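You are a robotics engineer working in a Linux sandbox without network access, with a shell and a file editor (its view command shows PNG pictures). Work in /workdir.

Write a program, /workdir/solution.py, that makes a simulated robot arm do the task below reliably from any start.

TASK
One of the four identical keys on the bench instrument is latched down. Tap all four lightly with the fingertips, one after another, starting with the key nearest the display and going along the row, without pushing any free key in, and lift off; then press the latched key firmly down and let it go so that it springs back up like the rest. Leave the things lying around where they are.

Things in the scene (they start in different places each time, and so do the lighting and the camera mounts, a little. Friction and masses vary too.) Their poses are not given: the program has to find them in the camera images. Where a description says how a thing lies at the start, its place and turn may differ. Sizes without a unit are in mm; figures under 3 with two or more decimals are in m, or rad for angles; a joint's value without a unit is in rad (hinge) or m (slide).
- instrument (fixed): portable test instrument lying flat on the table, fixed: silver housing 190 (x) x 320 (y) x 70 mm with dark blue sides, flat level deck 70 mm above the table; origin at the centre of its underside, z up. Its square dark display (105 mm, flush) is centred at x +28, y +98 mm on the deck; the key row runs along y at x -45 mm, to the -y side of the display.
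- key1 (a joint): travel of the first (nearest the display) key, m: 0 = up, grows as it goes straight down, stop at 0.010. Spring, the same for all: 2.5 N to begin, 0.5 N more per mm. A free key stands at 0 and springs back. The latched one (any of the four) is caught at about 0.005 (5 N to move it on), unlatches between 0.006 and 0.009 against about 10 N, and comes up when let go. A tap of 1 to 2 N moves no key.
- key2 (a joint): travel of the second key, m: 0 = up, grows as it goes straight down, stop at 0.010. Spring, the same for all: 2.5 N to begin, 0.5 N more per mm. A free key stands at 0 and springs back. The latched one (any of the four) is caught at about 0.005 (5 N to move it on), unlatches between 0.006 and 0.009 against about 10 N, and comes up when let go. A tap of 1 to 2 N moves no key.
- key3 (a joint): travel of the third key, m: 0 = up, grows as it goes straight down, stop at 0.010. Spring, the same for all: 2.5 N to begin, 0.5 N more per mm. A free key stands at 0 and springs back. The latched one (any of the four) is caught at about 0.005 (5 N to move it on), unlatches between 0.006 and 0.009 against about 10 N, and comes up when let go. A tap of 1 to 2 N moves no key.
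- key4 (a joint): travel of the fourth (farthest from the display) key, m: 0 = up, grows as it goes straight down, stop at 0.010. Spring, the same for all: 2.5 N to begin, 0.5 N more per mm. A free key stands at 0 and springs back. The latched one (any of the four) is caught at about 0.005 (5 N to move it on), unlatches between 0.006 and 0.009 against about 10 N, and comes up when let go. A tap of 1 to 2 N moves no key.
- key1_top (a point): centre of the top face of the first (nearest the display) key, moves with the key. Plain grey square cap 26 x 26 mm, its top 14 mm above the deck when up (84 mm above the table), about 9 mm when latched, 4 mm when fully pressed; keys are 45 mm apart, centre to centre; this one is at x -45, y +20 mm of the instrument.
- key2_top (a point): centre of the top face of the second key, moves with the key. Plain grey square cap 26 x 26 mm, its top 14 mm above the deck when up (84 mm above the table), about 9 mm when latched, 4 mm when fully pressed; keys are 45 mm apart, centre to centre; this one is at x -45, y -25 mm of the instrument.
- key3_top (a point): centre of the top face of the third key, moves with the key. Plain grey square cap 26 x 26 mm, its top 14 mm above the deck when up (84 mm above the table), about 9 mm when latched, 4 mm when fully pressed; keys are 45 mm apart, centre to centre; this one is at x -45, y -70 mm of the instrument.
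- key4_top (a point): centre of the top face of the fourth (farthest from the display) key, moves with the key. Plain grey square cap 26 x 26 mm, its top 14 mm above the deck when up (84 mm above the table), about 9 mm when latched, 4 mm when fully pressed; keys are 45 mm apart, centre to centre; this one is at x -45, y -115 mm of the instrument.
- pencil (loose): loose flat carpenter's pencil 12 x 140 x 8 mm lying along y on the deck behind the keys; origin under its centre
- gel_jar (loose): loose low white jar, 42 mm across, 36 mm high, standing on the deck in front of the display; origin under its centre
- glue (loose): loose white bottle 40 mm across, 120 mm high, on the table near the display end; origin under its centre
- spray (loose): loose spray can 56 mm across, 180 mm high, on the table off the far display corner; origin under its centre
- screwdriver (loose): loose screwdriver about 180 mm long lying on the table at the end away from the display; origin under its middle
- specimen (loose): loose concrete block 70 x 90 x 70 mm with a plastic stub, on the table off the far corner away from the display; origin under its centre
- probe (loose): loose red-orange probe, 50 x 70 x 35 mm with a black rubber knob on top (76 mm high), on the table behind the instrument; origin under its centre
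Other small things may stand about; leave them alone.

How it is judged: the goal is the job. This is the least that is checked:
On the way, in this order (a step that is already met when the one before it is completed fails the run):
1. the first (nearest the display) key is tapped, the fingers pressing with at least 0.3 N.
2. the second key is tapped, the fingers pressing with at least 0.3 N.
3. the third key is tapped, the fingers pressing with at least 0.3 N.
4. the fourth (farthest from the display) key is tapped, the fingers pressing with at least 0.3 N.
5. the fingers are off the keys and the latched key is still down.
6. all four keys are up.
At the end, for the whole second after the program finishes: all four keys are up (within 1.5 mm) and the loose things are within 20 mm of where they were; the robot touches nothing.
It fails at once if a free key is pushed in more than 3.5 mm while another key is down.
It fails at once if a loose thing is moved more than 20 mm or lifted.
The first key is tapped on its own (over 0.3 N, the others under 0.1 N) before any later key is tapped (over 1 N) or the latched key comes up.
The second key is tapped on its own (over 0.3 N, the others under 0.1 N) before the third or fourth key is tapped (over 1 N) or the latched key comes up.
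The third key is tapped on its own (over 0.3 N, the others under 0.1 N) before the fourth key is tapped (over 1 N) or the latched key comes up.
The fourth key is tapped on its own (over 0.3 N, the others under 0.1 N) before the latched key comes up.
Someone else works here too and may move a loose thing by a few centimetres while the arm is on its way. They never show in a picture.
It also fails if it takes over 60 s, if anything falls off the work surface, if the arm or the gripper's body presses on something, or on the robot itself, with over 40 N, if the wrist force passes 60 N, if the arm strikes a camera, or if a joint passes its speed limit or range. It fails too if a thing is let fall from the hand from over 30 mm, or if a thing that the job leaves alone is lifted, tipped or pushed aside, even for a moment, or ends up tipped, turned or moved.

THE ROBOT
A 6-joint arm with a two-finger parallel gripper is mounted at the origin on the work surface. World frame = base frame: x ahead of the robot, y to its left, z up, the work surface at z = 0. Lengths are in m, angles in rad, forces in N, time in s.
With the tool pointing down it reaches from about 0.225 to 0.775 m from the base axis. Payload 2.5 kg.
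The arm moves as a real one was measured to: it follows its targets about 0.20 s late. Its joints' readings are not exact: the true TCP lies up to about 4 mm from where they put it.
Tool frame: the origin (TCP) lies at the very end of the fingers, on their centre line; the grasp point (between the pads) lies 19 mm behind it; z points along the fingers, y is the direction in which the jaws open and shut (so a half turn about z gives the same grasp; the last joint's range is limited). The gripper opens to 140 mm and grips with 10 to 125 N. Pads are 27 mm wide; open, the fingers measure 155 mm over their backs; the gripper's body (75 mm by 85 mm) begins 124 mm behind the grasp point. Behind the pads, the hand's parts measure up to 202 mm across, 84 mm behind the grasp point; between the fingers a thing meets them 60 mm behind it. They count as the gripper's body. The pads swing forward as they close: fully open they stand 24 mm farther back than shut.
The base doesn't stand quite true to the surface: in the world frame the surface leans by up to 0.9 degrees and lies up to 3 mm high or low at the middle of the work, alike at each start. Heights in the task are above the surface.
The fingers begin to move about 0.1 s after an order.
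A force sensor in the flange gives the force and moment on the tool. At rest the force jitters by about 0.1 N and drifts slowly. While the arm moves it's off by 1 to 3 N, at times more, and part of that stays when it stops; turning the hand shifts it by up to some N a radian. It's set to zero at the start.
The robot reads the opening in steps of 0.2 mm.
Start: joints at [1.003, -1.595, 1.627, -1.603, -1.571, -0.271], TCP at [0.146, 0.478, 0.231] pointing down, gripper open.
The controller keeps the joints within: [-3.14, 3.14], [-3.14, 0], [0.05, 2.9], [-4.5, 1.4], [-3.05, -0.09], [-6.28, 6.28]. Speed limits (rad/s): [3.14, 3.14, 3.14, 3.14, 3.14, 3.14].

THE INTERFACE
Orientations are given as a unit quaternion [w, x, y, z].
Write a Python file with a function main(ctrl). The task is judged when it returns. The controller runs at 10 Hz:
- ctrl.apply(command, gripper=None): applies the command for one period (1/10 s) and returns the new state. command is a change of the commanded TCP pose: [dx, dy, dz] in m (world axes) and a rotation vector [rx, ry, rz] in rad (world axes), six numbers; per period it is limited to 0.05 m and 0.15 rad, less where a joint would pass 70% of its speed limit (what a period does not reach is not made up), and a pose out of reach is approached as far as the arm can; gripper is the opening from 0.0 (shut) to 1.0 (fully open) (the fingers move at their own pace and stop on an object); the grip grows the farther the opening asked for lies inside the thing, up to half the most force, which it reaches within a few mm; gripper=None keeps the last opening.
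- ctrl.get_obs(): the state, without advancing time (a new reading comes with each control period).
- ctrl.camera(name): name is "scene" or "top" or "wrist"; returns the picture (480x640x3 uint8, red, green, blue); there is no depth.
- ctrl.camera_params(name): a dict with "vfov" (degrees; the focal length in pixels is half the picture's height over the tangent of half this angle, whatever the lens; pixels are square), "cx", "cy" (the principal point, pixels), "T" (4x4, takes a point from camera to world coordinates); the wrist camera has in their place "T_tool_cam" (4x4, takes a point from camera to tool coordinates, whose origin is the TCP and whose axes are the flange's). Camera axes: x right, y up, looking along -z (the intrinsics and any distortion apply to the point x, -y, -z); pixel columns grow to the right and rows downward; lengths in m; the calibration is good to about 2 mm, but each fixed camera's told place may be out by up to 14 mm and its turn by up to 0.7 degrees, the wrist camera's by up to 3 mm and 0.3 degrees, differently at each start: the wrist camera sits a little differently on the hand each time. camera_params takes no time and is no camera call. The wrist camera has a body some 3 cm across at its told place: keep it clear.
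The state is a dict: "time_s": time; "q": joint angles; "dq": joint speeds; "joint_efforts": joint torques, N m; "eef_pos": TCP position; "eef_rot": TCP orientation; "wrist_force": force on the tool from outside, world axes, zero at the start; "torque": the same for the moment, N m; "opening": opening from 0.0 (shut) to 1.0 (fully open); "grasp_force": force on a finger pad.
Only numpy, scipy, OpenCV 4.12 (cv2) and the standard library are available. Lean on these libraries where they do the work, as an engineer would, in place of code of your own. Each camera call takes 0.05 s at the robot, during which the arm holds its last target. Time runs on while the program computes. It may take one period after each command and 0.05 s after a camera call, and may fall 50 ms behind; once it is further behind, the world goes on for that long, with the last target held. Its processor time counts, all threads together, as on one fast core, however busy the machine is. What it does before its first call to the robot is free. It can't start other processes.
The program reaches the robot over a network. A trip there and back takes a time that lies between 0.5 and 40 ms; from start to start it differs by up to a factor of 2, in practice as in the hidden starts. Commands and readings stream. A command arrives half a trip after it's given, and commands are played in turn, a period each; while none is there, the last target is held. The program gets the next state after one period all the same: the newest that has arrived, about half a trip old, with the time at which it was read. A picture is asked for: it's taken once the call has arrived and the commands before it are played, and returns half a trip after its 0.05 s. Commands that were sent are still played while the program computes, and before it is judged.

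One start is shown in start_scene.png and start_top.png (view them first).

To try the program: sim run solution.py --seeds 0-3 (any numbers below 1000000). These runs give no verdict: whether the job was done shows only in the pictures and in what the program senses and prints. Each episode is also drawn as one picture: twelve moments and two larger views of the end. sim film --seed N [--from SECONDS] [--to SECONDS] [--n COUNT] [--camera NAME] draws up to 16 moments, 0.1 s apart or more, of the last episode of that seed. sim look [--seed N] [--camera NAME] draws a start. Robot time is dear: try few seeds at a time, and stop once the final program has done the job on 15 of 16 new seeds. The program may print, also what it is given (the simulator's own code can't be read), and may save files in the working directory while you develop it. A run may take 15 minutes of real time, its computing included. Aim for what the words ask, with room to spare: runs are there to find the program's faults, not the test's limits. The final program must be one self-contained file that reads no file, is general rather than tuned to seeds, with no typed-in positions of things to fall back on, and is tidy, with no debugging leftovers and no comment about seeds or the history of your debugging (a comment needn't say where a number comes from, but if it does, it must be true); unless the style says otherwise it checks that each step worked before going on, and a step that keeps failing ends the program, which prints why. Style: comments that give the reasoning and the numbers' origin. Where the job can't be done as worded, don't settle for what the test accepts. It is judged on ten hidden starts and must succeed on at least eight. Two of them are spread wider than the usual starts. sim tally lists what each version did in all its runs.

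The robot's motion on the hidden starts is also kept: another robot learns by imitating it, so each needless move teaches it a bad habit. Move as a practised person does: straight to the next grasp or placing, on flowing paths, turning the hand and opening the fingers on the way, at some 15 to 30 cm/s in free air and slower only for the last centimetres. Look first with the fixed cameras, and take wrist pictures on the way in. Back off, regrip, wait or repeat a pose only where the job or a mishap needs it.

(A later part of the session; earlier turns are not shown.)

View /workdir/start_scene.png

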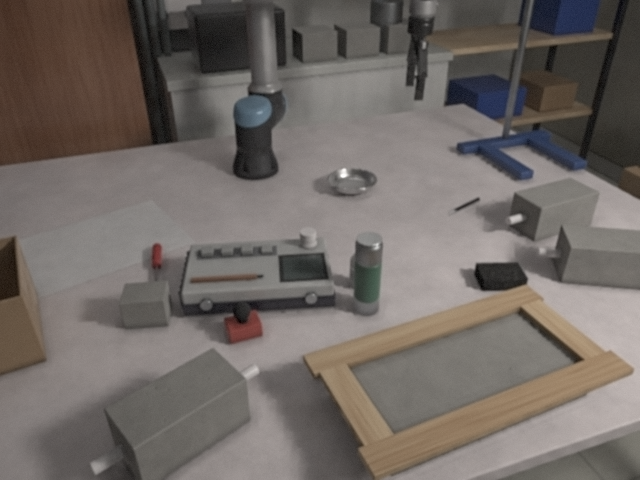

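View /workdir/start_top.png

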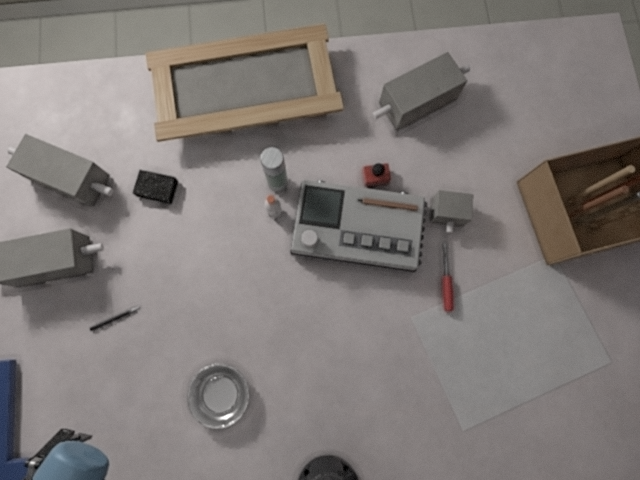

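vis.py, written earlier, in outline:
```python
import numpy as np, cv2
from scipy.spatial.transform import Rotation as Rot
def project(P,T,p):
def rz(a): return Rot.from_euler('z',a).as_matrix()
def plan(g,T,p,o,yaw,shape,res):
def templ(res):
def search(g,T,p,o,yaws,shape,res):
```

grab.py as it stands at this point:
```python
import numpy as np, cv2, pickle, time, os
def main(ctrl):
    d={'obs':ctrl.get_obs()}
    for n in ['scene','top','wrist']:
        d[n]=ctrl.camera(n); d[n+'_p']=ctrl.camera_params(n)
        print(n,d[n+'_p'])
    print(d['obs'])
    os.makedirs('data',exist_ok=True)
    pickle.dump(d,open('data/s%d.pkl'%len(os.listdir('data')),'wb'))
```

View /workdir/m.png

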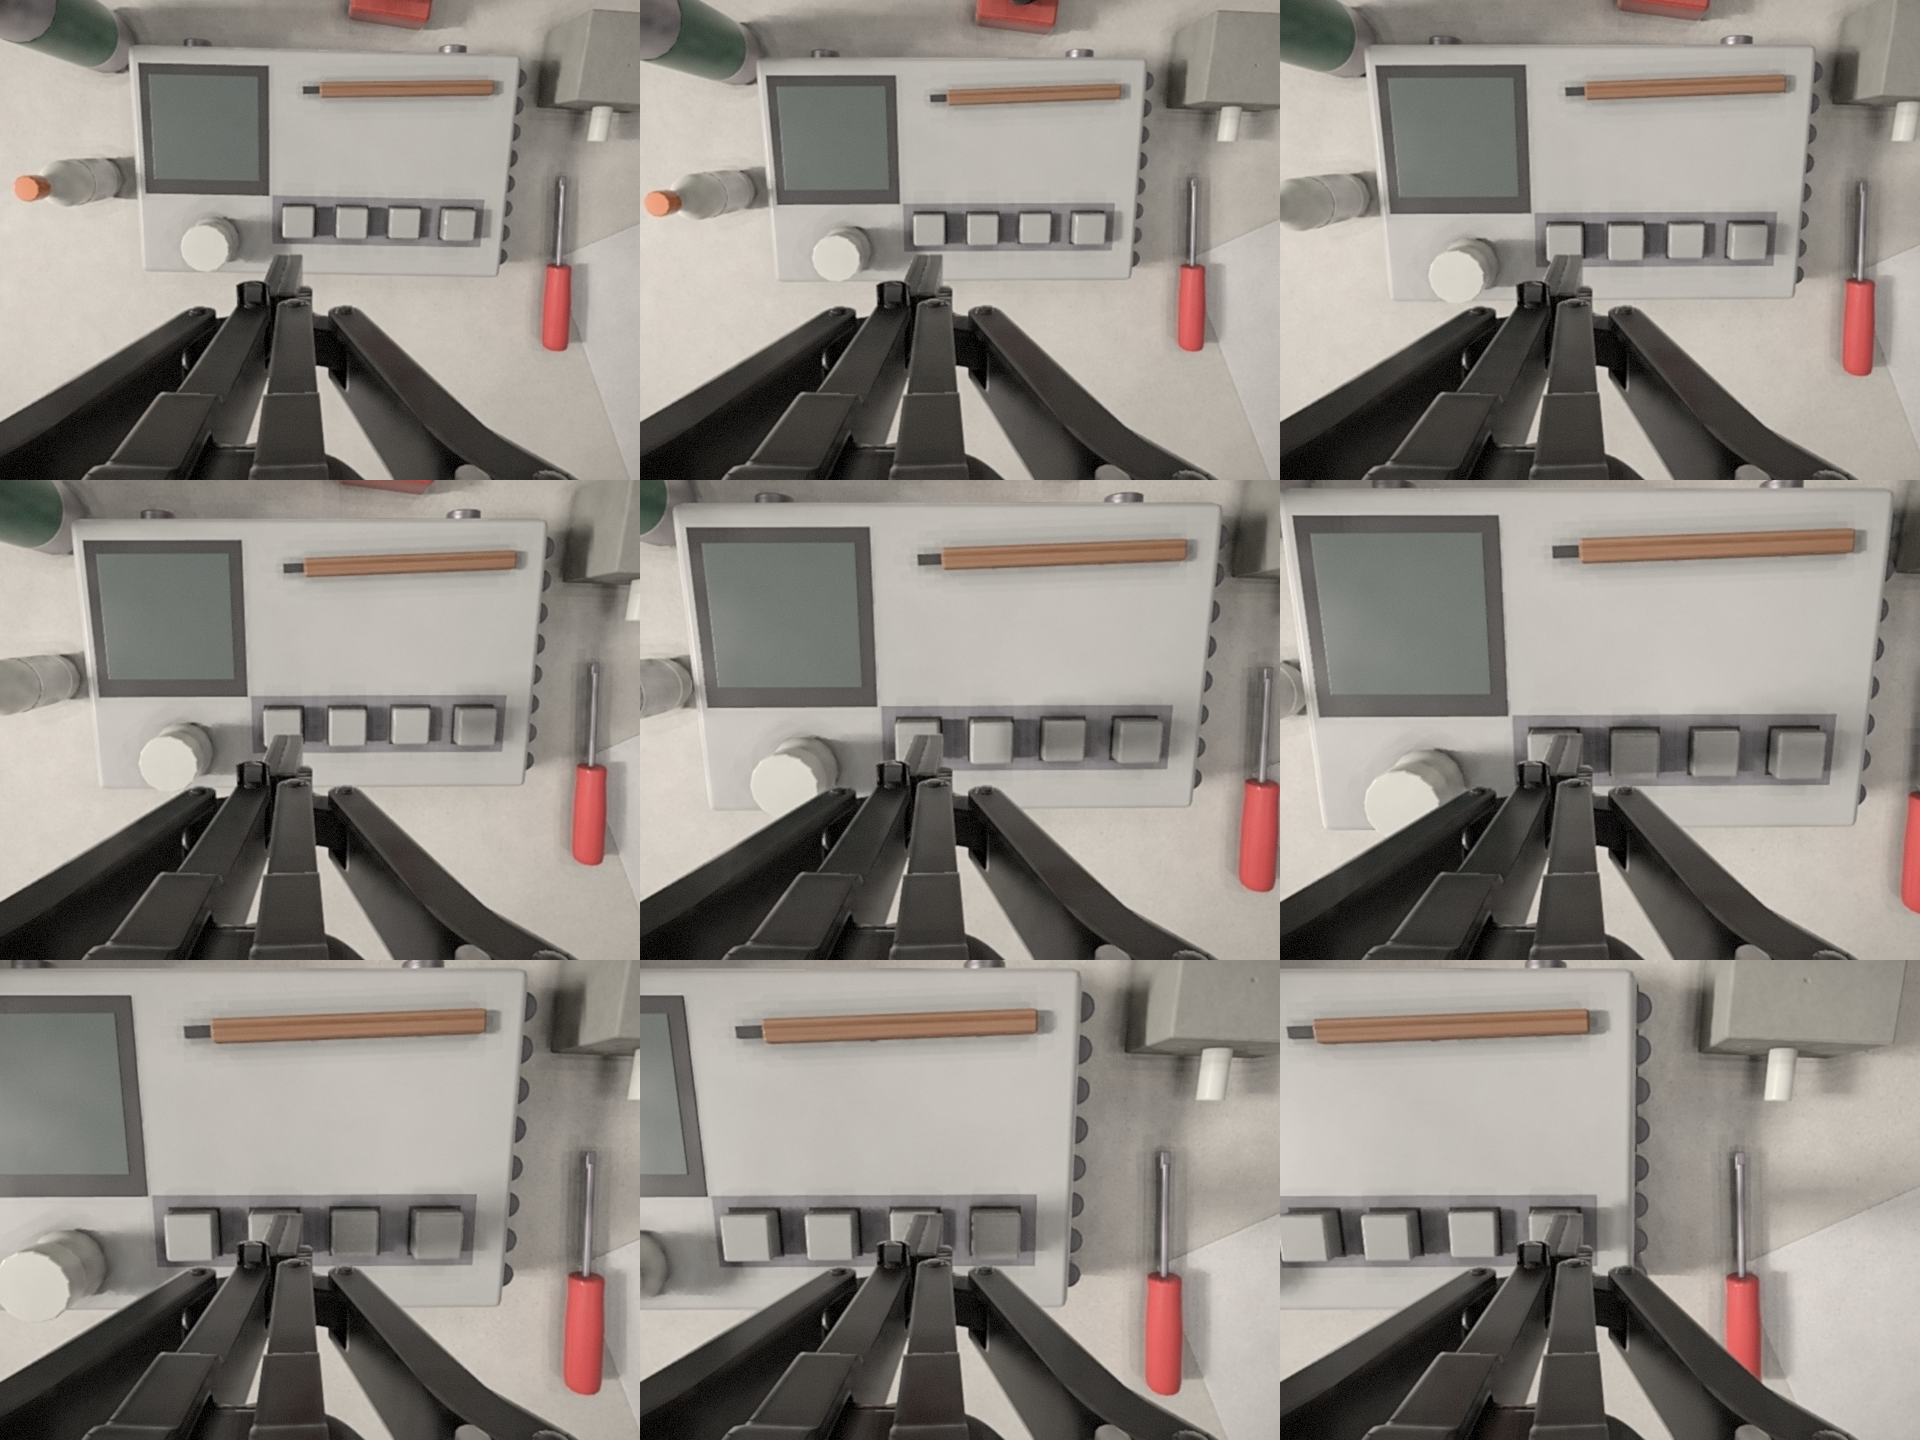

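```bash
cd /workdir; cat > cal.py <<'E'
from vis import *
import pickle
from scipy.optimize import least_squares
from scipy.ndimage import map_coordinates
log,pics,wp,o,a=pickle.load(open('probe.pkl','rb'))
def Tc(ob):
    T=np.eye(4);T[:3,:3]=Rot.from_quat(np.roll(ob['eef_rot'],-1)).as_matrix();T[:3,3]=ob['eef_pos'];return T@wp['T_tool_cam']
def outline(rects):
    P=[];N=[]
    for (cx,cy,hx,hy),(nx,ny) in zip(rects,[(20,20),(8,36)]):
        for s in(-1,1):
            for u in np.linspace(-.9,.9,ny):P.append([cx+s*hx,cy+u*hy,0]);N.append([s,0,0])
            for u in np.linspace(-.85,.85,nx):P.append([cx+u*hx,cy+s*hy,0]);N.append([0,s,0])
    return np.array(P),np.array(N,float)
R0=[(.028,.098,.0525,.0525),(-.045,-.0475,.02,.09)]
P,N=outline(R0)
def proj(W,T,k=(0,0)):
    c=np.array([wp['cx'],wp['cy']]);f=240/np.tan(np.radians(wp['vfov'])/2)
    n=(project(W,T,wp)-c)/f
    return c+f*(1+k[1])*n*(1+k[0]*(n**2).sum(-1,keepdims=True))
def W(x,P): return x[:3]+P@(Rot.from_rotvec([x[4],x[5],0]).as_matrix()@rz(x[3])).T
def edges(g,T,x,reach):
    u=proj(W(x,P),T);n=proj(W(x,P+N*.001),T)-u;n/=np.linalg.norm(n,axis=1,keepdims=True)
    s=np.arange(-reach,reach+.01,.1);q=u[:,None]+n[:,None]*s[None,:,None]
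    S=lambda q:map_coordinates(g,[q[...,1],q[...,0]],order=1,mode='nearest')
    d=S(q+n[:,None])-S(q-n[:,None]);i=d.argmax(1)
    w=np.clip(d-.5*d.max(1,keepdims=True),0,None)*(abs(s-s[i][:,None])<2)+1e-9
    return u+n*((w*s).sum(1)/w.sum(1))[:,None],n,(d.max(1)>15)&(u[:,0]>8)
E=[]
for b,im,c,_ in pics:
    g=cv2.cvtColor(im,cv2.COLOR_RGB2GRAY).astype(np.float32);T=Tc(b)
    s,o2,a2=search(g,T,wp,o,a+np.radians([-1.5,0,1.5]),(120,186),.002)
    x=np.r_[o2,a2,0,0]
    for reach in(7,3):
        e,n,ok=edges(g,T,x,reach)
        r=least_squares(lambda x:np.r_[((proj(W(x,P),T)-e)*n).sum(1)[ok],x[4:]*10],x,loss='cauchy',f_scale=.5,x_scale=.01);x=r.x
    E.append((T,e,n,ok));print(round(s,2),(x[:3]*1e3).round(1),np.degrees(x[3:]).round(2),ok.sum(),np.median(abs(r.fun)).round(2),(W(x,np.c_[[KEY_X]*4,KEY_Y,[.014]*4])[:,2]*1e3).round(2))
for ff in (0,1):
  def res(v):
    P,_=outline([R0[0],v[8:12]])
    return np.concatenate([((proj(W(v,P),T,(v[6],v[7]*ff))-e)*n).sum(1)[ok] for T,e,n,ok in [E[i] for i in(1,3,4,5,6,7)]])
  r=least_squares(res,np.r_[o,a,0,0,0,0,R0[1]],loss='soft_l1',f_scale=.2,x_scale=.01);print(r.x.round(4),np.median(abs(r.fun)),(W(r.x,np.c_[[KEY_X]*4,KEY_Y,[.014]*4])[:,2]*1e3).round(2))
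for i in range(12):
    d=pickle.load(open('data/s%d.pkl'%i,'rb'));g=cv2.cvtColor(d['wrist'],cv2.COLOR_RGB2GRAY).astype(float)
    r=np.diff(g[288:304].mean(0));out=[]
    for lo,hi,s in((110,160,1),(405,455,-1)):
        j=lo+(s*r[lo:hi]).argmax();w=np.clip(s*r[j-2:j+3],0,None);out.append((w*np.arange(j-2,j+3)).sum()/w.sum()+.5)
    print(i,np.round(out,2),round(out[1]-out[0],2),d['obs']['opening'])
E
python3 cal.py
```

```text
0.75 [510.1 -26.3  79.3] [-7.73  0.3   2.25] 168 0.26 [95.1  95.1  95.11 95.11]
0.74 [510.4 -27.   79.5] [-7.8   0.28  2.43] 168 0.24 [95.36 95.4  95.45 95.49]
0.69 [510.2 -27.2  80.2] [-7.78  0.31  2.05] 163 0.26 [95.79 95.77 95.75 95.72]
0.67 [510.1 -27.3  79.1] [-7.81  0.42  2.08] 163 0.27 [94.83 94.72 94.62 94.52]
0.58 [511.2 -28.2  81.6] [-7.43  0.53  4.55] 155 0.34 [99.09 99.14 99.19 99.23]
0.52 [511.2 -28.4  81.4] [-7.4   0.09  4.26] 143 0.34 [98.49 98.85 99.21 99.57]
0.48 [511.1 -28.9  82.3] [-7.11 -1.06  3.55] 124 0.35 [ 98.39  99.56 100.73 101.89]
0.4 [510.8 -29.2  82.3] [-6.9  -2.12  3.07] 103 0.28 [ 97.56  99.5  101.44 103.38]
-0.06 [499.7 -17.9  55.3] [-8.66  1.91 -2.68] 68 0.22 [68.25 66.45 64.65 62.85]
[ 0.5098 -0.0276  0.078  -0.1371  0.0168  0.0071 -0.0112 -0.0028 -0.0451
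 -0.048   0.021   0.0911] 0.25710385239843714 [92.7  91.99 91.28 90.58]
[ 0.5092 -0.0276  0.075  -0.136   0.0122  0.0081 -0.0048  0.0109 -0.0451
 -0.0476  0.021   0.0907] 0.20944250927636826 [89.7  89.21 88.72 88.22]
0 [136.5  435.12] 298.61 1.0006857142857142
1 [130.98 429.05] 298.07 1.0006857142857142
2 [137.9  434.14] 296.24 1.0006857142857142
3 [134.47 434.04] 299.57 1.0006857142857142
4 [138.2  432.01] 293.81 1.0006857142857142
5 [138.41 434.3 ] 295.89 1.0006857142857142
6 [133.45 432.25] 298.8 1.0006857142857142
7 [135.78 436.55] 300.78 1.0006857142857142
8 [133.85 431.77] 297.92 1.0006857142857142
9 [138.05 436.32] 298.27 1.0006857142857142
10 [133.13 428.15] 295.02 1.0006857142857142
11 [139.67 435.1 ] 295.43 1.0006857142857142
```

```bash
cd /workdir; sed -i 's/(-.045,-.0475,.02,.09)/(-.045,-.0475,.021,.091)/; s/x\[4:\]\*10\]/x[4:]*100]/' cal.py; sed -i '/^for ff in/,$d' cal.py; cat >> cal.py <<'E'
def proj2(Wp,T,k):
    c=np.array([wp['cx'],wp['cy']]);f=240/np.tan(np.radians(wp['vfov'])/2)
    n=(project(Wp,T,wp)-c)/f;x,y=n.T;r=x*x+y*y;g=1+k[0]*r+k[1]*r*r+k[2]*r**3
    return c+f*(1+k[5])*np.c_[x*g+2*k[3]*x*y+k[4]*(r+2*x*x),y*g+k[3]*(r+2*y*y)+2*k[4]*x*y]
for m in ([0,0,0,0,0,0],[1,0,0,0,0,0],[1,1,0,0,0,0],[1,1,0,0,0,1],[1,1,1,0,0,0],[1,1,0,1,1,0],[1,1,1,1,1,1]):
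  def res(v):
    P,_=outline([R0[0],v[12:16]])
    return np.concatenate([((proj2(W(v,P),T,v[6:12]*m)-e)*n).sum(1)[ok]+v[16] for T,e,n,ok in [E[i] for i in(1,3,4,5,6,7)]])
  r=least_squares(res,np.r_[o,a,0,0,np.zeros(6),R0[1],0],loss='soft_l1',f_scale=.2,x_scale='jac')
  r=least_squares(res,r.x,loss='cauchy',f_scale=.2,x_scale='jac');np.set_printoptions(suppress=True,linewidth=200);print(r.x.round(4),np.median(abs(r.fun)).round(3),(W(r.x,np.c_[[KEY_X]*4,KEY_Y,[.014]*4])[:,2]*1e3).round(2))
E
python3 cal.py
```

```text
0.75 [509.9 -26.3  77.7] [-7.67  0.1   0.04] 168 0.09 [91.79 91.72 91.64 91.57]
0.74 [510.2 -27.   77.8] [-7.76  0.04  0.01] 168 0.08 [91.82 91.79 91.76 91.73]
0.69 [509.9 -27.3  78.8] [-7.75  0.24  0.16] 164 0.1 [93.05 92.87 92.7  92.53]
0.67 [509.9 -27.4  77.9] [-7.75  0.32  0.25] 164 0.1 [92.26 92.04 91.82 91.6 ]
0.58 [509.8 -27.7  78. ] [-7.76  0.49  0.36] 162 0.12 [92.5  92.16 91.81 91.47]
0.52 [509.6 -28.   77.9] [-7.76  0.59  0.46] 163 0.07 [92.49 92.07 91.66 91.25]
0.48 [509.5 -28.1  78.1] [-7.77  0.44  0.42] 131 0.12 [92.57 92.28 91.98 91.68]
0.4 [509.4 -28.2  78.2] [-7.75  0.22  0.47] 113 0.12 [92.62 92.5  92.38 92.26]
-0.06 [510.3 169.6  82.7] [ 1.08  0.04 -0.  ] 63 0.07 [96.75 96.72 96.69 96.66]
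[       0.5098       -0.0272        0.0766       -0.1357        0.0084        0.0076   919067.59   -4107935.5004  -332017.9283  1400318.9936  -454886.6764       -0.           -0.0453       -0.0484
        0.0208        0.0911        0.5672] 0.221 [91.14 90.81 90.48 90.15]
[      0.5097      -0.0273       0.0769      -0.136        0.0093       0.0061      -0.0027 -125099.0606  838771.8029  -75317.723   598241.3459  -26225.8523      -0.0452      -0.0483       0.0208
       0.0911       0.5202] 0.221 [91.41 91.03 90.65 90.28]
[      0.5097      -0.0273       0.0767      -0.136        0.0094       0.0056       0.0008      -0.0039 1405686.3198 -220358.9693  826549.4288  -71557.3533      -0.0453      -0.0483       0.0208
       0.0912       0.5038] 0.223 [91.22 90.83 90.45 90.06]
[       0.509        -0.0282        0.0762       -0.1379        0.0171        0.0028       -0.0489        0.048   7560856.1062 -2491847.7862  9595023.3085        0.0184       -0.0447       -0.0476
        0.0211        0.091        -0.3004] 0.217 [90.79 90.04 89.3  88.55]
[       0.5097       -0.0273        0.0767       -0.1361        0.0096        0.0054        0.0032       -0.0117        0.0069 -1178226.0215 -1314210.9063  -937002.1943       -0.0452       -0.0483
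        0.0208        0.0912        0.4865] 0.225 [91.18 90.79 90.39 90.  ]
[       0.5098       -0.0274        0.0769       -0.1358        0.0082        0.0052       -0.002        -0.0013 -1500158.2635        0.0006       -0.0005    94501.0278       -0.0453       -0.0483
        0.0208        0.0911        0.5536] 0.209 [91.32 90.99 90.65 90.32]
[ 0.509  -0.0282  0.075  -0.1364  0.0097 -0.0022 -0.1084  0.2825 -0.2259  0.0026  0.0002  0.0283 -0.0449 -0.0474  0.021   0.0907 -0.1538] 0.178 [89.2  88.75 88.3  87.86]
```

```bash
cd /workdir; cat > solution.py <<'E'
"""Tap the instrument's four keys in turn, then release the latched one.

The top camera finds the instrument; two wrist pictures on the way in refine its
place and height. The shut fingertips tap each key, and the key that is met 5 mm
low is the latched one. It is pressed home and felt to follow the fingers back up.

Units are m, rad, N and s. Sizes come from the task description unless a comment
says that they were measured.
"""
from typing import NamedTuple

import cv2
import numpy as np
from scipy.ndimage import map_coordinates
from scipy.optimize import least_squares
from scipy.spatial.transform import Rotation

UP = np.array([0.0, 0.0, 1.0])

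# The instrument, in its own axes with the origin at the centre of the deck.
DECK_HEIGHT = 0.070
KEY_TOPS = np.array([[-0.045, y, 0.014] for y in (0.020, -0.025, -0.070, -0.115)])
KEY_HALF = 0.013
LATCH_DEPTH = 0.005
KEY_TRAVEL = 0.010
DISPLAY = (0.028, 0.098, 0.0525, 0.0525)   # centre x, y and half sizes
STRIP = (-0.045, -0.0475, 0.021, 0.091)    # dark strip round the keys, measured in pictures

# The robot.
PERIOD = 0.1
LAG = 0.2                # the arm follows its targets this late
CAMERA_TIME = 0.05
OPEN_TIP_Z = -0.024      # the open fingertips stand this far behind the TCP
OPEN_TIP_GAP = 0.1415
STIFFNESS = 20e3         # N/m, measured with the fingertips on a key

# Motion.
SPEED = 0.28             # free air
ACCEL = 0.6
HOVER = 0.004
HOP_HEIGHT = 0.012
LIFT_HEIGHT = 0.025
CREEP = 0.001
FIRST_MARGIN = 0.0015
NEXT_MARGIN = 0.0008
TOUCH_FORCE = 0.6
TAP_FORCE = 1.1
PRESS_FORCE = 14.0
PRESS_SPEED = 0.015
MAX_FORCE = 30.0


class StepFailed(Exception):
    """A step did not work; the message says why."""


# ---------------------------------------------------------------- vision

class Deck(NamedTuple):
    """Pose of the instrument's deck in the world."""
    centre: np.ndarray
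    yaw: float
    tilt: tuple = (0.0, 0.0)

    def to_world(self, points):
        turn = Rotation.from_rotvec([*self.tilt, 0.0]) * Rotation.from_rotvec(self.yaw * UP)
        return self.centre + turn.apply(points)


def focal_length(lens):
    return 240 / np.tan(np.radians(lens["vfov"]) / 2)


def to_grey(picture):
    return cv2.cvtColor(picture, cv2.COLOR_RGB2GRAY).astype(np.float32)


class View(NamedTuple):
    """A grey picture, its camera's parameters and the camera-to-world transform."""
    grey: np.ndarray
    lens: dict
    pose: np.ndarray

    def project(self, points):
        x, y, z = ((points - self.pose[:3, 3]) @ self.pose[:3, :3]).T
        f = focal_length(self.lens)
        return np.column_stack([self.lens["cx"] - f * x / z, self.lens["cy"] + f * y / z])

    def plan(self, deck, size, cell):
        """The picture resampled on the deck's plane: `size` (x, y) across, `cell` a pixel."""
        shape = np.round(np.array(size) / cell).astype(int)
        square = 0.05 * np.array([[-1, -1, 0], [1, -1, 0], [1, 1, 0], [-1, 1, 0]])
        warp = cv2.getPerspectiveTransform(np.float32(self.project(deck.to_world(square))),
                                           np.float32(square[:, :2] / cell + (shape - 1) / 2))
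        return cv2.warpPerspective(self.grey, warp, tuple(shape.tolist()),
                                   borderValue=float(self.grey.mean()))


def deck_template(cell):
    """The deck from above: light, with a dark display and strip and four light caps."""
    # 180 x 312 mm stays just inside the rim, so the table's shade plays no part.
    x, y = np.meshgrid((np.arange(180) - 89.5) / 1000, (np.arange(312) - 155.5) / 1000)
    shade = np.ones(x.shape, np.float32)
    caps = [((kx, ky, KEY_HALF, KEY_HALF), 0.95) for kx, ky, _ in KEY_TOPS]
    for (cx, cy, hx, hy), value in [(DISPLAY, 0.4), (STRIP, 0.45), *caps]:
        shade[(abs(x - cx) < hx) & (abs(y - cy) < hy)] = value
    return cv2.resize(shade, None, fx=0.001 / cell, fy=0.001 / cell, interpolation=cv2.INTER_AREA)


def match_deck(view, centre, yaws, size, cell):
    """The best (correlation, Deck) among `yaws`, in an area of `size` round `centre`."""
    template = deck_template(cell)
    found = []
    for yaw in yaws:
        frame = Deck(centre, yaw)
        scores = cv2.matchTemplate(view.plan(frame, size, cell), template, cv2.TM_CCOEFF_NORMED)
        _, score, _, peak = cv2.minMaxLoc(scores)
        shift = (np.array(peak) - (np.array(scores.shape[::-1]) - 1) / 2) * cell
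        found.append((score, Deck(frame.to_world([*shift, 0.0]), yaw)))
    return max(found, key=lambda item: item[0])


def deck_outline():
    """Points on the edges of the display and the strip, and their outward normals."""
    points, normals = [], []
    for cx, cy, hx, hy in (DISPLAY, STRIP):
        for side in (-1, 1):
            for along in np.arange(0.005 - hy, hy - 0.004, 0.005):
                points.append([cx + side * hx, cy + along, 0.0])
                normals.append([side, 0.0, 0.0])
            for along in np.arange(0.005 - hx, hx - 0.004, 0.005):
                points.append([cx + along, cy + side * hy, 0.0])
                normals.append([0.0, side, 0.0])
    points, normals = np.array(points), np.array(normals)
    # The fingers, and perhaps the jar, hide the strip round the first key.
    hidden = (points[:, 0] < -0.026) & (points[:, 1] > -0.015)
    return points[~hidden], normals[~hidden]


def find_edges(grey, pixels, directions, reach):
    """The strongest dark-to-light step within `reach` px of each pixel, and if it is clear."""
    offsets = np.arange(-reach - 1, reach + 1.1, 0.25)
    lines = pixels[:, None] + directions[:, None] * offsets[:, None]
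    profile = map_coordinates(grey, [lines[..., 1], lines[..., 0]], order=1, cval=np.nan)
    inside = np.isfinite(profile).all(axis=1)
    rise, offsets = np.nan_to_num(profile[:, 8:] - profile[:, :-8]), offsets[4:-4]
    # The centroid of the peak's upper half places the edge to a fraction of a pixel.
    near_peak = abs(offsets - offsets[rise.argmax(axis=1), None]) < 3
    weight = np.clip(rise - rise.max(axis=1, keepdims=True) / 2, 1e-6, None) * near_peak
    shift = weight @ offsets / weight.sum(axis=1)
    return pixels + directions * shift[:, None], inside & (rise.max(axis=1) > 8)


def fit_deck(view, deck):
    """Fit the deck's whole pose to the edges in a wrist view; None if they don't agree."""
    points, normals = deck_outline()

    def unpack(v):
        return Deck(v[:3], v[3], tuple(v[4:]))

    for reach in (8, 3):
        pixels = view.project(deck.to_world(points))
        directions = view.project(deck.to_world(points + 0.001 * normals)) - pixels
        directions /= np.linalg.norm(directions, axis=1, keepdims=True)
        edges, clear = find_edges(view.grey, pixels, directions, reach)

        def misfit(v):
            gaps = ((view.project(unpack(v).to_world(points)) - edges) * directions).sum(axis=1)
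            # The deck is level within a degree: 0.01 rad of tilt costs as much as 1 px.
            return np.r_[gaps[clear], 100 * v[4:]]

        fit = least_squares(misfit, np.r_[deck.centre, deck.yaw, deck.tilt], loss="soft_l1",
                            f_scale=0.3, x_scale=0.01, ftol=1e-4, max_nfev=20)
        deck = unpack(fit.x)
    return deck if np.sum(abs(fit.fun[:-2]) < 1.0) > 0.6 * len(points) else None


def locate_instrument(ctrl):
    """The deck as the top camera sees it, searched over the arm's reach and every turn."""
    lens = ctrl.camera_params("top")
    middle_of_reach = np.array([0.5, 0.0, DECK_HEIGHT])
    for _ in range(3):
        view = View(to_grey(ctrl.camera("top")), lens, np.array(lens["T"]))
        blurred = view._replace(grey=cv2.GaussianBlur(view.grey, (0, 0), 0.8))
        _, deck = match_deck(blurred, middle_of_reach, np.radians(np.arange(-180, 180, 6)),
                             (1.2, 1.2), 0.006)
        score, deck = match_deck(view, deck.centre, deck.yaw + np.radians(np.arange(-5, 6)),
                                 (0.22, 0.352), 0.002)
        if score > 0.6:   # the instrument was measured to score about 0.8
            return deck
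    raise StepFailed(f"the top camera does not show the instrument (best match {score:.2f})")


def wrist_camera_mount(ctrl):
    """The camera-to-tool transform, corrected from a picture of the open fingers.

    The told place may be 3 mm out, which would cost seconds of creeping at the first key.
    The fingertips' apparent gap gives the camera's height, their middle its side shift.
    """
    lens = ctrl.camera_params("wrist")
    mount = np.array(lens["T_tool_cam"])
    view = View(to_grey(ctrl.camera("wrist")), lens, mount)
    seen = []
    for side in (-1, 1):
        y = side * OPEN_TIP_GAP / 2
        tip = np.array([[x, y, OPEN_TIP_Z] for x in np.linspace(-0.008, 0.008, 17)])
        pixels = view.project(tip)
        inward = view.project(tip - [0.0, side * 0.001, 0.0]) - pixels
        px_per_mm = np.linalg.norm(inward, axis=1)
        edges, clear = find_edges(view.grey, pixels, inward / px_per_mm[:, None], 12)
        if clear.mean() < 0.5:
            return mount, False
        inward_mm = ((edges - pixels) * inward).sum(axis=1) / px_per_mm ** 2
        seen.append(y - side * np.median(inward_mm[clear]) / 1000)
    scale = OPEN_TIP_GAP / (seen[1] - seen[0])
    _, told_y, told_z = mount[:3, 3]
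    place = np.array([(told_y - np.mean(seen)) * scale, OPEN_TIP_Z + (told_z - OPEN_TIP_Z) * scale])
    if np.any(abs(place - mount[1:3, 3]) > [0.006, 0.004]):   # more than the mount can be out
        return mount, False
    mount[1:3, 3] = place
    return mount, True


# ---------------------------------------------------------------- motion

def orientation(state):
    return Rotation.from_quat(np.roll(state["eef_rot"], -1))


class Arm:
    """The controller, with the commanded pose and the latest readings kept to hand."""

    def __init__(self, ctrl):
        self.ctrl = ctrl
        self.mount, self.mount_checked = wrist_camera_mount(ctrl)
        self.state = ctrl.get_obs()
        self.target = np.array(self.state["eef_pos"])
        self.turn = orientation(self.state)
        self.forces = []   # upward force on the tool, one reading a period

    @property
    def height(self):
        return self.state["eef_pos"][2]

    def step(self, target, turn=None):
        """Command a pose for one period. The fingers shut at once and stay shut."""
        turn = self.turn if turn is None else turn
        command = np.r_[target - self.target, (turn * self.turn.inv()).as_rotvec()]
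        self.state = self.ctrl.apply(command, 0.0)
        self.target, self.turn = np.array(target), turn
        self.forces.append(self.state["wrist_force"][2])

    def look(self):
        """A wrist view taken on the move, posed between the readings before and after it."""
        before = self.ctrl.get_obs()
        grey = to_grey(self.ctrl.camera("wrist"))
        after = self.ctrl.get_obs()
        share = 1 - CAMERA_TIME / max(after["time_s"] - before["time_s"], CAMERA_TIME)
        swing = (orientation(after) * orientation(before).inv()).as_rotvec()
        tool = np.eye(4)
        tool[:3, :3] = (Rotation.from_rotvec(share * swing) * orientation(before)).as_matrix()
        tool[:3, 3] = (1 - share) * before["eef_pos"] + share * after["eef_pos"]
        return View(grey, self.ctrl.camera_params("wrist"), tool @ self.mount)


def smoothstep(u):
    u = np.clip(u, 0.0, 1.0)
    return u * u * (3 - 2 * u)


def curve(p0, p1, p2, p3):
    """One target a period along a cubic Bezier curve, from rest to rest."""
    u = smoothstep(np.linspace(0, 1, 300))[:, None]
    points = (1 - u) ** 3 * p0 + 3 * u * (1 - u) * ((1 - u) * p1 + u * p2) + u ** 3 * p3
    pieces = np.linalg.norm(np.diff(points, axis=0), axis=1)
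    done = np.cumsum(pieces) - pieces / 2
    speed = np.minimum(SPEED, np.sqrt(2 * ACCEL * np.minimum(done, pieces.sum() - done)))
    times = np.r_[0.0, np.cumsum(pieces / speed)]
    ticks = np.linspace(0, times[-1], int(np.ceil(times[-1] / PERIOD)) + 1)[1:]
    return np.column_stack([np.interp(ticks, times, axis) for axis in points.T])


def hop(arm, goal, height):
    """Arc over to `goal`, leaving and arriving vertically so that nothing is brushed."""
    rise = UP * height * 4 / 3   # the curve reaches 3/4 of its handles' height
    for target in curve(arm.target, arm.target + rise, goal + rise, goal):
        arm.step(target)


# ---------------------------------------------------------------- the job

def approach(arm, deck):
    """Sweep to just above the first key; returns the deck as the wrist camera sees it."""
    start, start_turn = arm.target, arm.turn
    goal = deck.to_world(KEY_TOPS[0]) + HOVER * UP
    corner = np.r_[goal[:2], start[2]]
    path = curve(start, start + 0.7 * (corner - start), corner, goal)
    hand = Rotation.from_euler("xz", [np.pi, deck.yaw])
    swing = (hand * start_turn.inv()).as_rotvec()
    first_look = int(np.argmax(np.linalg.norm((path - goal)[:, :2], axis=1) < 0.025))
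    seen = None
    for i in range(len(path)):
        arm.step(path[i], Rotation.from_rotvec(swing * smoothstep((i + 1) / first_look)) * start_turn)
        if i >= first_look and seen is None:
            view = arm.look()
            _, rough = match_deck(view, deck.centre, [deck.yaw], (0.26, 0.392), 0.002)
            seen = fit_deck(view, rough)
            if seen is not None:
                error = seen.to_world(KEY_TOPS[0]) + HOVER * UP - goal
                path[i:] += smoothstep(np.linspace(0, 1.3, len(path) - i))[:, None] * error
            elif path[i + 1][2] < goal[2] + 0.030:
                raise StepFailed("the wrist camera does not show the instrument where expected")
    return fit_deck(arm.look(), seen) or seen


def feel_for_key(arm, floor, free):
    """Creep down to a light touch and return its height, or None on reaching `floor`."""
    while arm.height > floor:
        zero = np.median(free[-6:])
        arm.step(arm.target - CREEP * PERIOD * UP)
        if arm.forces[-1] - zero < TOUCH_FORCE:
            free.append(arm.forces[-1])
            continue
        height = arm.height
        resume = arm.target
        arm.step(arm.target + CREEP * LAG * UP)
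        if arm.forces[-1] - zero > TAP_FORCE:
            return height
        arm.step(resume)
    return None


def tap_keys(arm, deck):
    tops = deck.to_world(KEY_TOPS)
    latched = None
    for i, top in enumerate(tops):
        margin = NEXT_MARGIN if i else FIRST_MARGIN
        if i:
            hop(arm, top + margin * UP, HOP_HEIGHT)
        else:
            arm.step(top + margin * UP)
        free = arm.forces[-3:]
        height = feel_for_key(arm, top[2] - margin, free)
        if height is None and latched is None:
            latched = i
            arm.step(top + (margin - LATCH_DEPTH) * UP)
            height = feel_for_key(arm, top[2] - LATCH_DEPTH - 2 * margin, free)
        if height is None:
            raise StepFailed(f"key {i + 1} was not felt where it should be")
        error = height + (LATCH_DEPTH if latched == i else 0.0) - top[2]
        print(i, latched, round(error * 1e3, 2), round(height * 1e3, 2))
        tops[i:, 2] += error
    if latched is None:
        raise StepFailed("none of the keys felt lower than the rest")
    return latched, tops[latched]


def release_key(arm, top):
    hop(arm, top - (LATCH_DEPTH - 0.002) * UP, LIFT_HEIGHT)
    zero = np.median(arm.forces[-4:])
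    bottom = top - (KEY_TRAVEL + PRESS_FORCE / STIFFNESS) * UP
    for target in np.linspace(arm.target, bottom, 7)[1:]:
        arm.step(target)
    for _ in range(4):
        arm.step(bottom)
    for target in np.linspace(arm.target, top + 0.003 * UP, 10)[1:]:
        arm.step(target)
    for target in np.linspace(arm.target, top + 0.05 * UP, 6)[1:]:
        arm.step(target)


def main(ctrl):
    try:
        deck = locate_instrument(ctrl)
        arm = Arm(ctrl)
        deck = approach(arm, deck)
        latched, top = tap_keys(arm, deck)
        release_key(arm, top)
    except StepFailed as reason:
        print(f"Stopped: {reason}.")
E
cat > wrap.txt <<'E'

_main=main
def main(ctrl):
    import pickle,os
    L=dict(log=[],pics=[],touch=[],fits=[],wp=ctrl.camera_params('wrist'))
    class C:
        get_obs=staticmethod(ctrl.get_obs);camera_params=staticmethod(ctrl.camera_params)
        def apply(s,c,g=None):
            o=ctrl.apply(c,g);L['log'].append((c,o));return o
        def camera(s,n):
            b=ctrl.get_obs();im=ctrl.camera(n);L['pics'].append((n,b,im,ctrl.get_obs(),len(L['log'])));return im
    G=globals();f0=G['feel_for_key'];f1=G['fit_deck']
    def f(*a,**k):
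        n=len(L['log']);h=f0(*a,**k);L['touch'].append((n,len(L['log']),h));return h
    def g(*a):
        d=f1(*a);L['fits'].append(d and tuple(d));return d
    G['feel_for_key']=f;G['fit_deck']=g
    try:_main(C())
    finally:
        G['feel_for_key']=f0;G['fit_deck']=f1
        os.makedirs('runs',exist_ok=True);pickle.dump(L,open('runs/%03d.pkl'%len(os.listdir('runs')),'wb'))
E
cat solution.py wrap.txt > dev.py; sim run dev.py --seeds 0-2
python3 -c "
import pickle,numpy as np
L=pickle.load(open('runs/000.pkl','rb'));z=L['pics'][0][1]['eef_pos'][2]
for i,(c,o) in enumerate(L['log']):
    z+=c[2]
    if i>22 or i<2:print(i,'%.2f %.2f %.2f %.2f'%(o['time_s'],z*1e3,o['eef_pos'][2]*1e3,o['wrist_force'][2]))
"
```

```text
seed 0: ran (16.53 s, 0.07 s of it while the program computed)
  peaks (forces smoothed over 0.04 s; joint_speed as a share of its limit): {'wrist_N': 12.08, 'joint_speed': 0.23}
  printed:
    0 None -0.05 89.05
    1 None 0.23 89.13
    2 2 0.41 84.39
    3 2 0.35 89.6
seed 1: ran (18.11 s, 0.07 s of it while the program computed)
  peaks (forces smoothed over 0.04 s; joint_speed as a share of its limit): {'wrist_N': 9.71, 'joint_speed': 0.18}
  printed:
    0 0 0.03 85.14
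    1 0 0.16 89.75
    2 0 0.12 89.33
    3 0 0.13 88.91
seed 2: ran (17.01 s, 0.07 s of it while the program computed)
  peaks (forces smoothed over 0.04 s; joint_speed as a share of its limit): {'wrist_N': 10.98, 'joint_speed': 0.21}
  printed:
    0 None -0.14 88.91
    1 1 0.16 83.98
    2 1 0.06 88.96
    3 1 0.14 89.02
seed 0 drawn, picture: /workdir/pics/film_16_0.png
seed 1 drawn, picture: /workdir/pics/film_16_1.png
seed 2 drawn, picture: /workdir/pics/film_16_2.png
3 run
0 0.29 231.18 231.19 -0.13
1 0.39 231.18 231.17 -0.06
23 2.59 197.63 209.98 0.14
24 2.69 187.83 204.05 0.09
25 2.79 174.59 196.14 -0.08
26 2.89 156.68 185.62 1.01
27 3.06 135.47 164.40 0.98
28 3.16 117.19 150.65 0.01
29 3.26 103.77 133.87 0.09
30 3.36 95.21 118.11 -0.64
31 3.46 92.07 105.86 -0.14
32 3.62 90.60 95.24 -0.64
33 3.73 90.50 92.70 -0.14
34 3.83 90.40 91.34 0.00
35 3.92 90.30 90.82 -0.04
36 4.03 90.20 90.53 0.14
37 4.12 90.10 90.34 0.23
38 4.22 90.00 90.24 0.19
39 4.33 89.90 90.13 -0.13
40 4.42 89.80 89.98 0.13
41 4.53 89.70 89.91 0.15
42 4.62 89.60 89.84 0.07
43 4.72 89.50 89.70 0.03
44 4.83 89.40 89.67 -0.01
45 4.92 89.30 89.53 -0.00
46 5.03 89.20 89.42 -0.02
47 5.12 89.10 89.33 -0.01
48 5.22 89.00 89.22 0.05
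49 5.33 88.90 89.13 0.03
50 5.42 88.80 89.05 0.98
51 5.53 89.00 88.98 1.87
52 5.62 91.29 89.09 0.05
53 5.72 96.60 90.09 -0.09
54 5.83 100.62 93.00 -0.35
55 5.92 100.89 96.78 0.58
56 6.03 97.22 99.13 0.79
57 6.12 91.99 98.63 0.36
58 6.22 89.70 95.72 -0.11
59 6.33 89.60 92.62 0.26
60 6.42 89.50 90.84 -0.31
61 6.53 89.40 90.02 -0.09
62 6.62 89.30 89.68 0.22
63 6.72 89.20 89.49 0.26
64 6.83 89.10 89.31 0.22
65 6.92 89.00 89.23 0.05
66 7.03 88.90 89.13 1.63
67 7.12 89.10 89.13 2.41
68 7.22 91.39 89.24 0.18
69 7.33 96.70 90.22 -0.33
70 7.42 100.72 93.15 -0.57
71 7.53 100.97 96.90 0.04
72 7.62 97.29 99.19 -0.33
73 7.72 92.06 98.71 -0.07
74 7.83 89.78 95.79 -0.17
75 7.92 89.68 92.67 0.00
76 8.03 89.58 90.89 -0.14
77 8.12 89.48 90.11 0.12
78 8.22 89.38 89.76 0.34
79 8.32 89.28 89.54 0.26
80 8.43 89.18 89.41 0.18
81 8.53 89.08 89.32 0.27
82 8.62 88.98 89.19 0.18
83 8.72 88.88 89.09 0.25
84 8.82 88.78 88.98 0.20
85 8.93 88.68 88.86 0.45
86 9.03 88.58 88.77 0.33
87 9.12 88.48 88.70 0.48
88 9.22 88.38 88.58 0.13
89 9.32 88.28 88.48 0.31
90 9.43 88.18 88.37 0.34
91 9.53 88.08 88.30 0.17
92 9.62 87.98 88.19 0.48
93 9.72 87.88 88.12 0.08
94 9.82 84.78 87.90 0.35
95 9.93 84.68 86.68 0.23
96 10.03 84.58 85.52 -0.34
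97 10.12 84.48 84.94 0.08
98 10.22 84.38 84.69 0.37
99 10.32 84.28 84.49 0.48
100 10.43 84.18 84.39 1.08
101 10.53 84.38 84.38 2.14
102 10.62 86.68 84.44 0.25
103 10.72 92.25 85.49 -0.14
104 10.82 97.44 88.59 -0.30
105 10.93 99.57 92.89 -0.52
106 11.03 97.25 96.35 0.56
107 11.12 92.33 97.30 0.41
108 11.22 90.04 95.32 0.11
109 11.32 89.94 92.69 -0.30
110 11.43 89.84 91.04 -0.37
111 11.53 89.74 90.34 -0.15
112 11.62 89.64 89.97 0.32
113 11.72 89.54 89.80 0.18
114 11.82 89.44 89.68 0.32
115 11.93 89.34 89.60 0.69
116 12.03 89.54 89.51 1.73
117 12.12 91.95 89.65 -0.10
118 12.22 98.90 90.75 -0.39
119 12.32 108.53 94.55 -0.63
120 12.43 112.90 101.10 -0.47
121 12.53 105.83 107.02 0.67
122 12.62 95.76 107.56 0.79
123 12.72 88.80 102.43 0.50
124 12.82 86.39 95.60 -0.21
125 12.93 85.11 90.62 -0.27
126 13.03 83.82 87.42 -0.02
127 13.12 82.54 85.46 0.36
128 13.22 81.26 83.99 5.33
129 13.32 79.97 82.74 7.23
130 13.43 78.69 81.54 8.08
131 13.53 78.69 80.33 8.59
132 13.62 78.69 79.57 8.67
133 13.72 78.69 79.25 8.93
134 13.82 78.69 79.24 10.99
135 13.93 80.21 79.26 9.28
136 14.03 81.73 79.71 7.02
137 14.12 83.26 80.78 6.41
138 14.22 84.78 82.16 5.73
139 14.32 86.30 83.61 4.78
140 14.43 87.82 85.08 3.99
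141 14.53 89.35 86.55 3.69
142 14.62 90.87 88.03 2.34
143 14.72 92.39 89.54 -0.29
144 14.82 101.79 91.26 -0.78
145 14.93 111.19 95.97 -1.06
146 15.03 120.59 103.45 -0.62
147 15.12 129.99 112.15 -0.30
148 15.22 139.39 121.23 -0.16
```

View /workdir/pics/film_16_1.png

```bash
cd /workdir; python3 -c "
import pickle,numpy as np,cv2
from solution import *
I=[]
for r in range(3):
    L=pickle.load(open('runs/%03d.pkl'%r,'rb'))
    for f in L['fits']: print(r,(Deck(*f).to_world(KEY_TOPS)[[0,3]]*1e3).round(1).ravel())
    print([round(p[3]['time_s']-p[1]['time_s'],3) for p in L['pics']])
    I.append(np.vstack([p[2][:,:,::-1] for p in L['pics'][2:4]]))
cv2.imwrite('m.png',cv2.resize(np.hstack(I),None,fx=.75,fy=.75))
"
```

View /workdir/m.png

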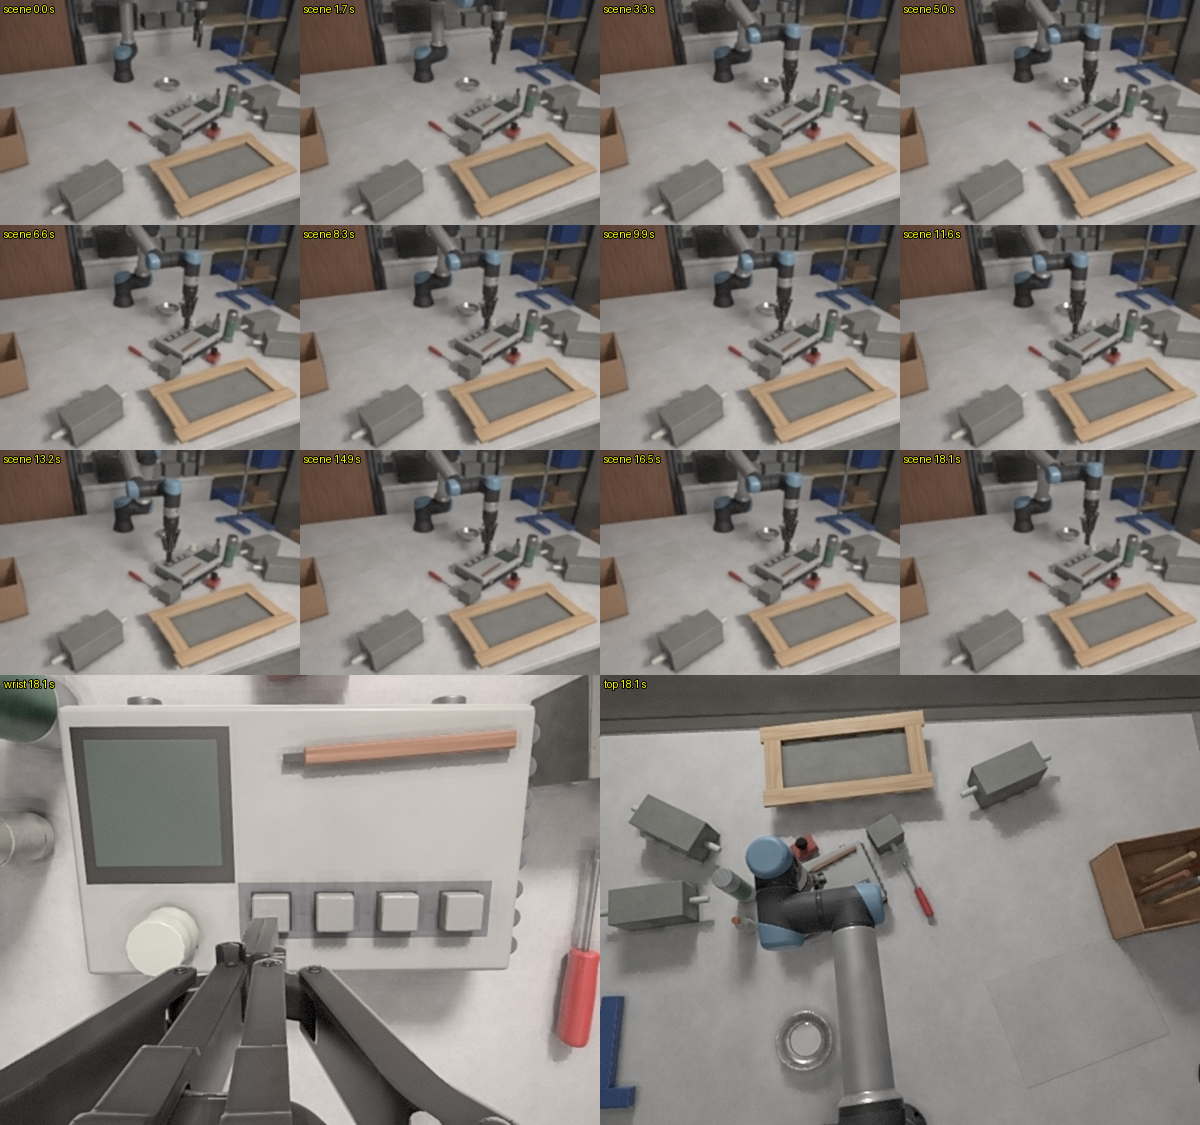

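```text
0 [ 545.6  -90.2   88.1  448.5 -184.    88.2]
0 [ 543.6  -89.5   89.1  446.8 -183.6   88.7]
[0.058, 0.058, 0.067, 0.067]
1 [ 587.7  -30.1   88.8  517.4 -145.3   89.5]
1 [ 586.5  -30.2   89.   516.4 -145.6   88.8]
[0.058, 0.05, 0.058, 0.067]
2 [592.6 197.6  89.8 646.1  73.6  88.7]
2 [592.7 196.4  90.1 646.2  72.4  88.5]
[0.058, 0.05, 0.058, 0.067]
```

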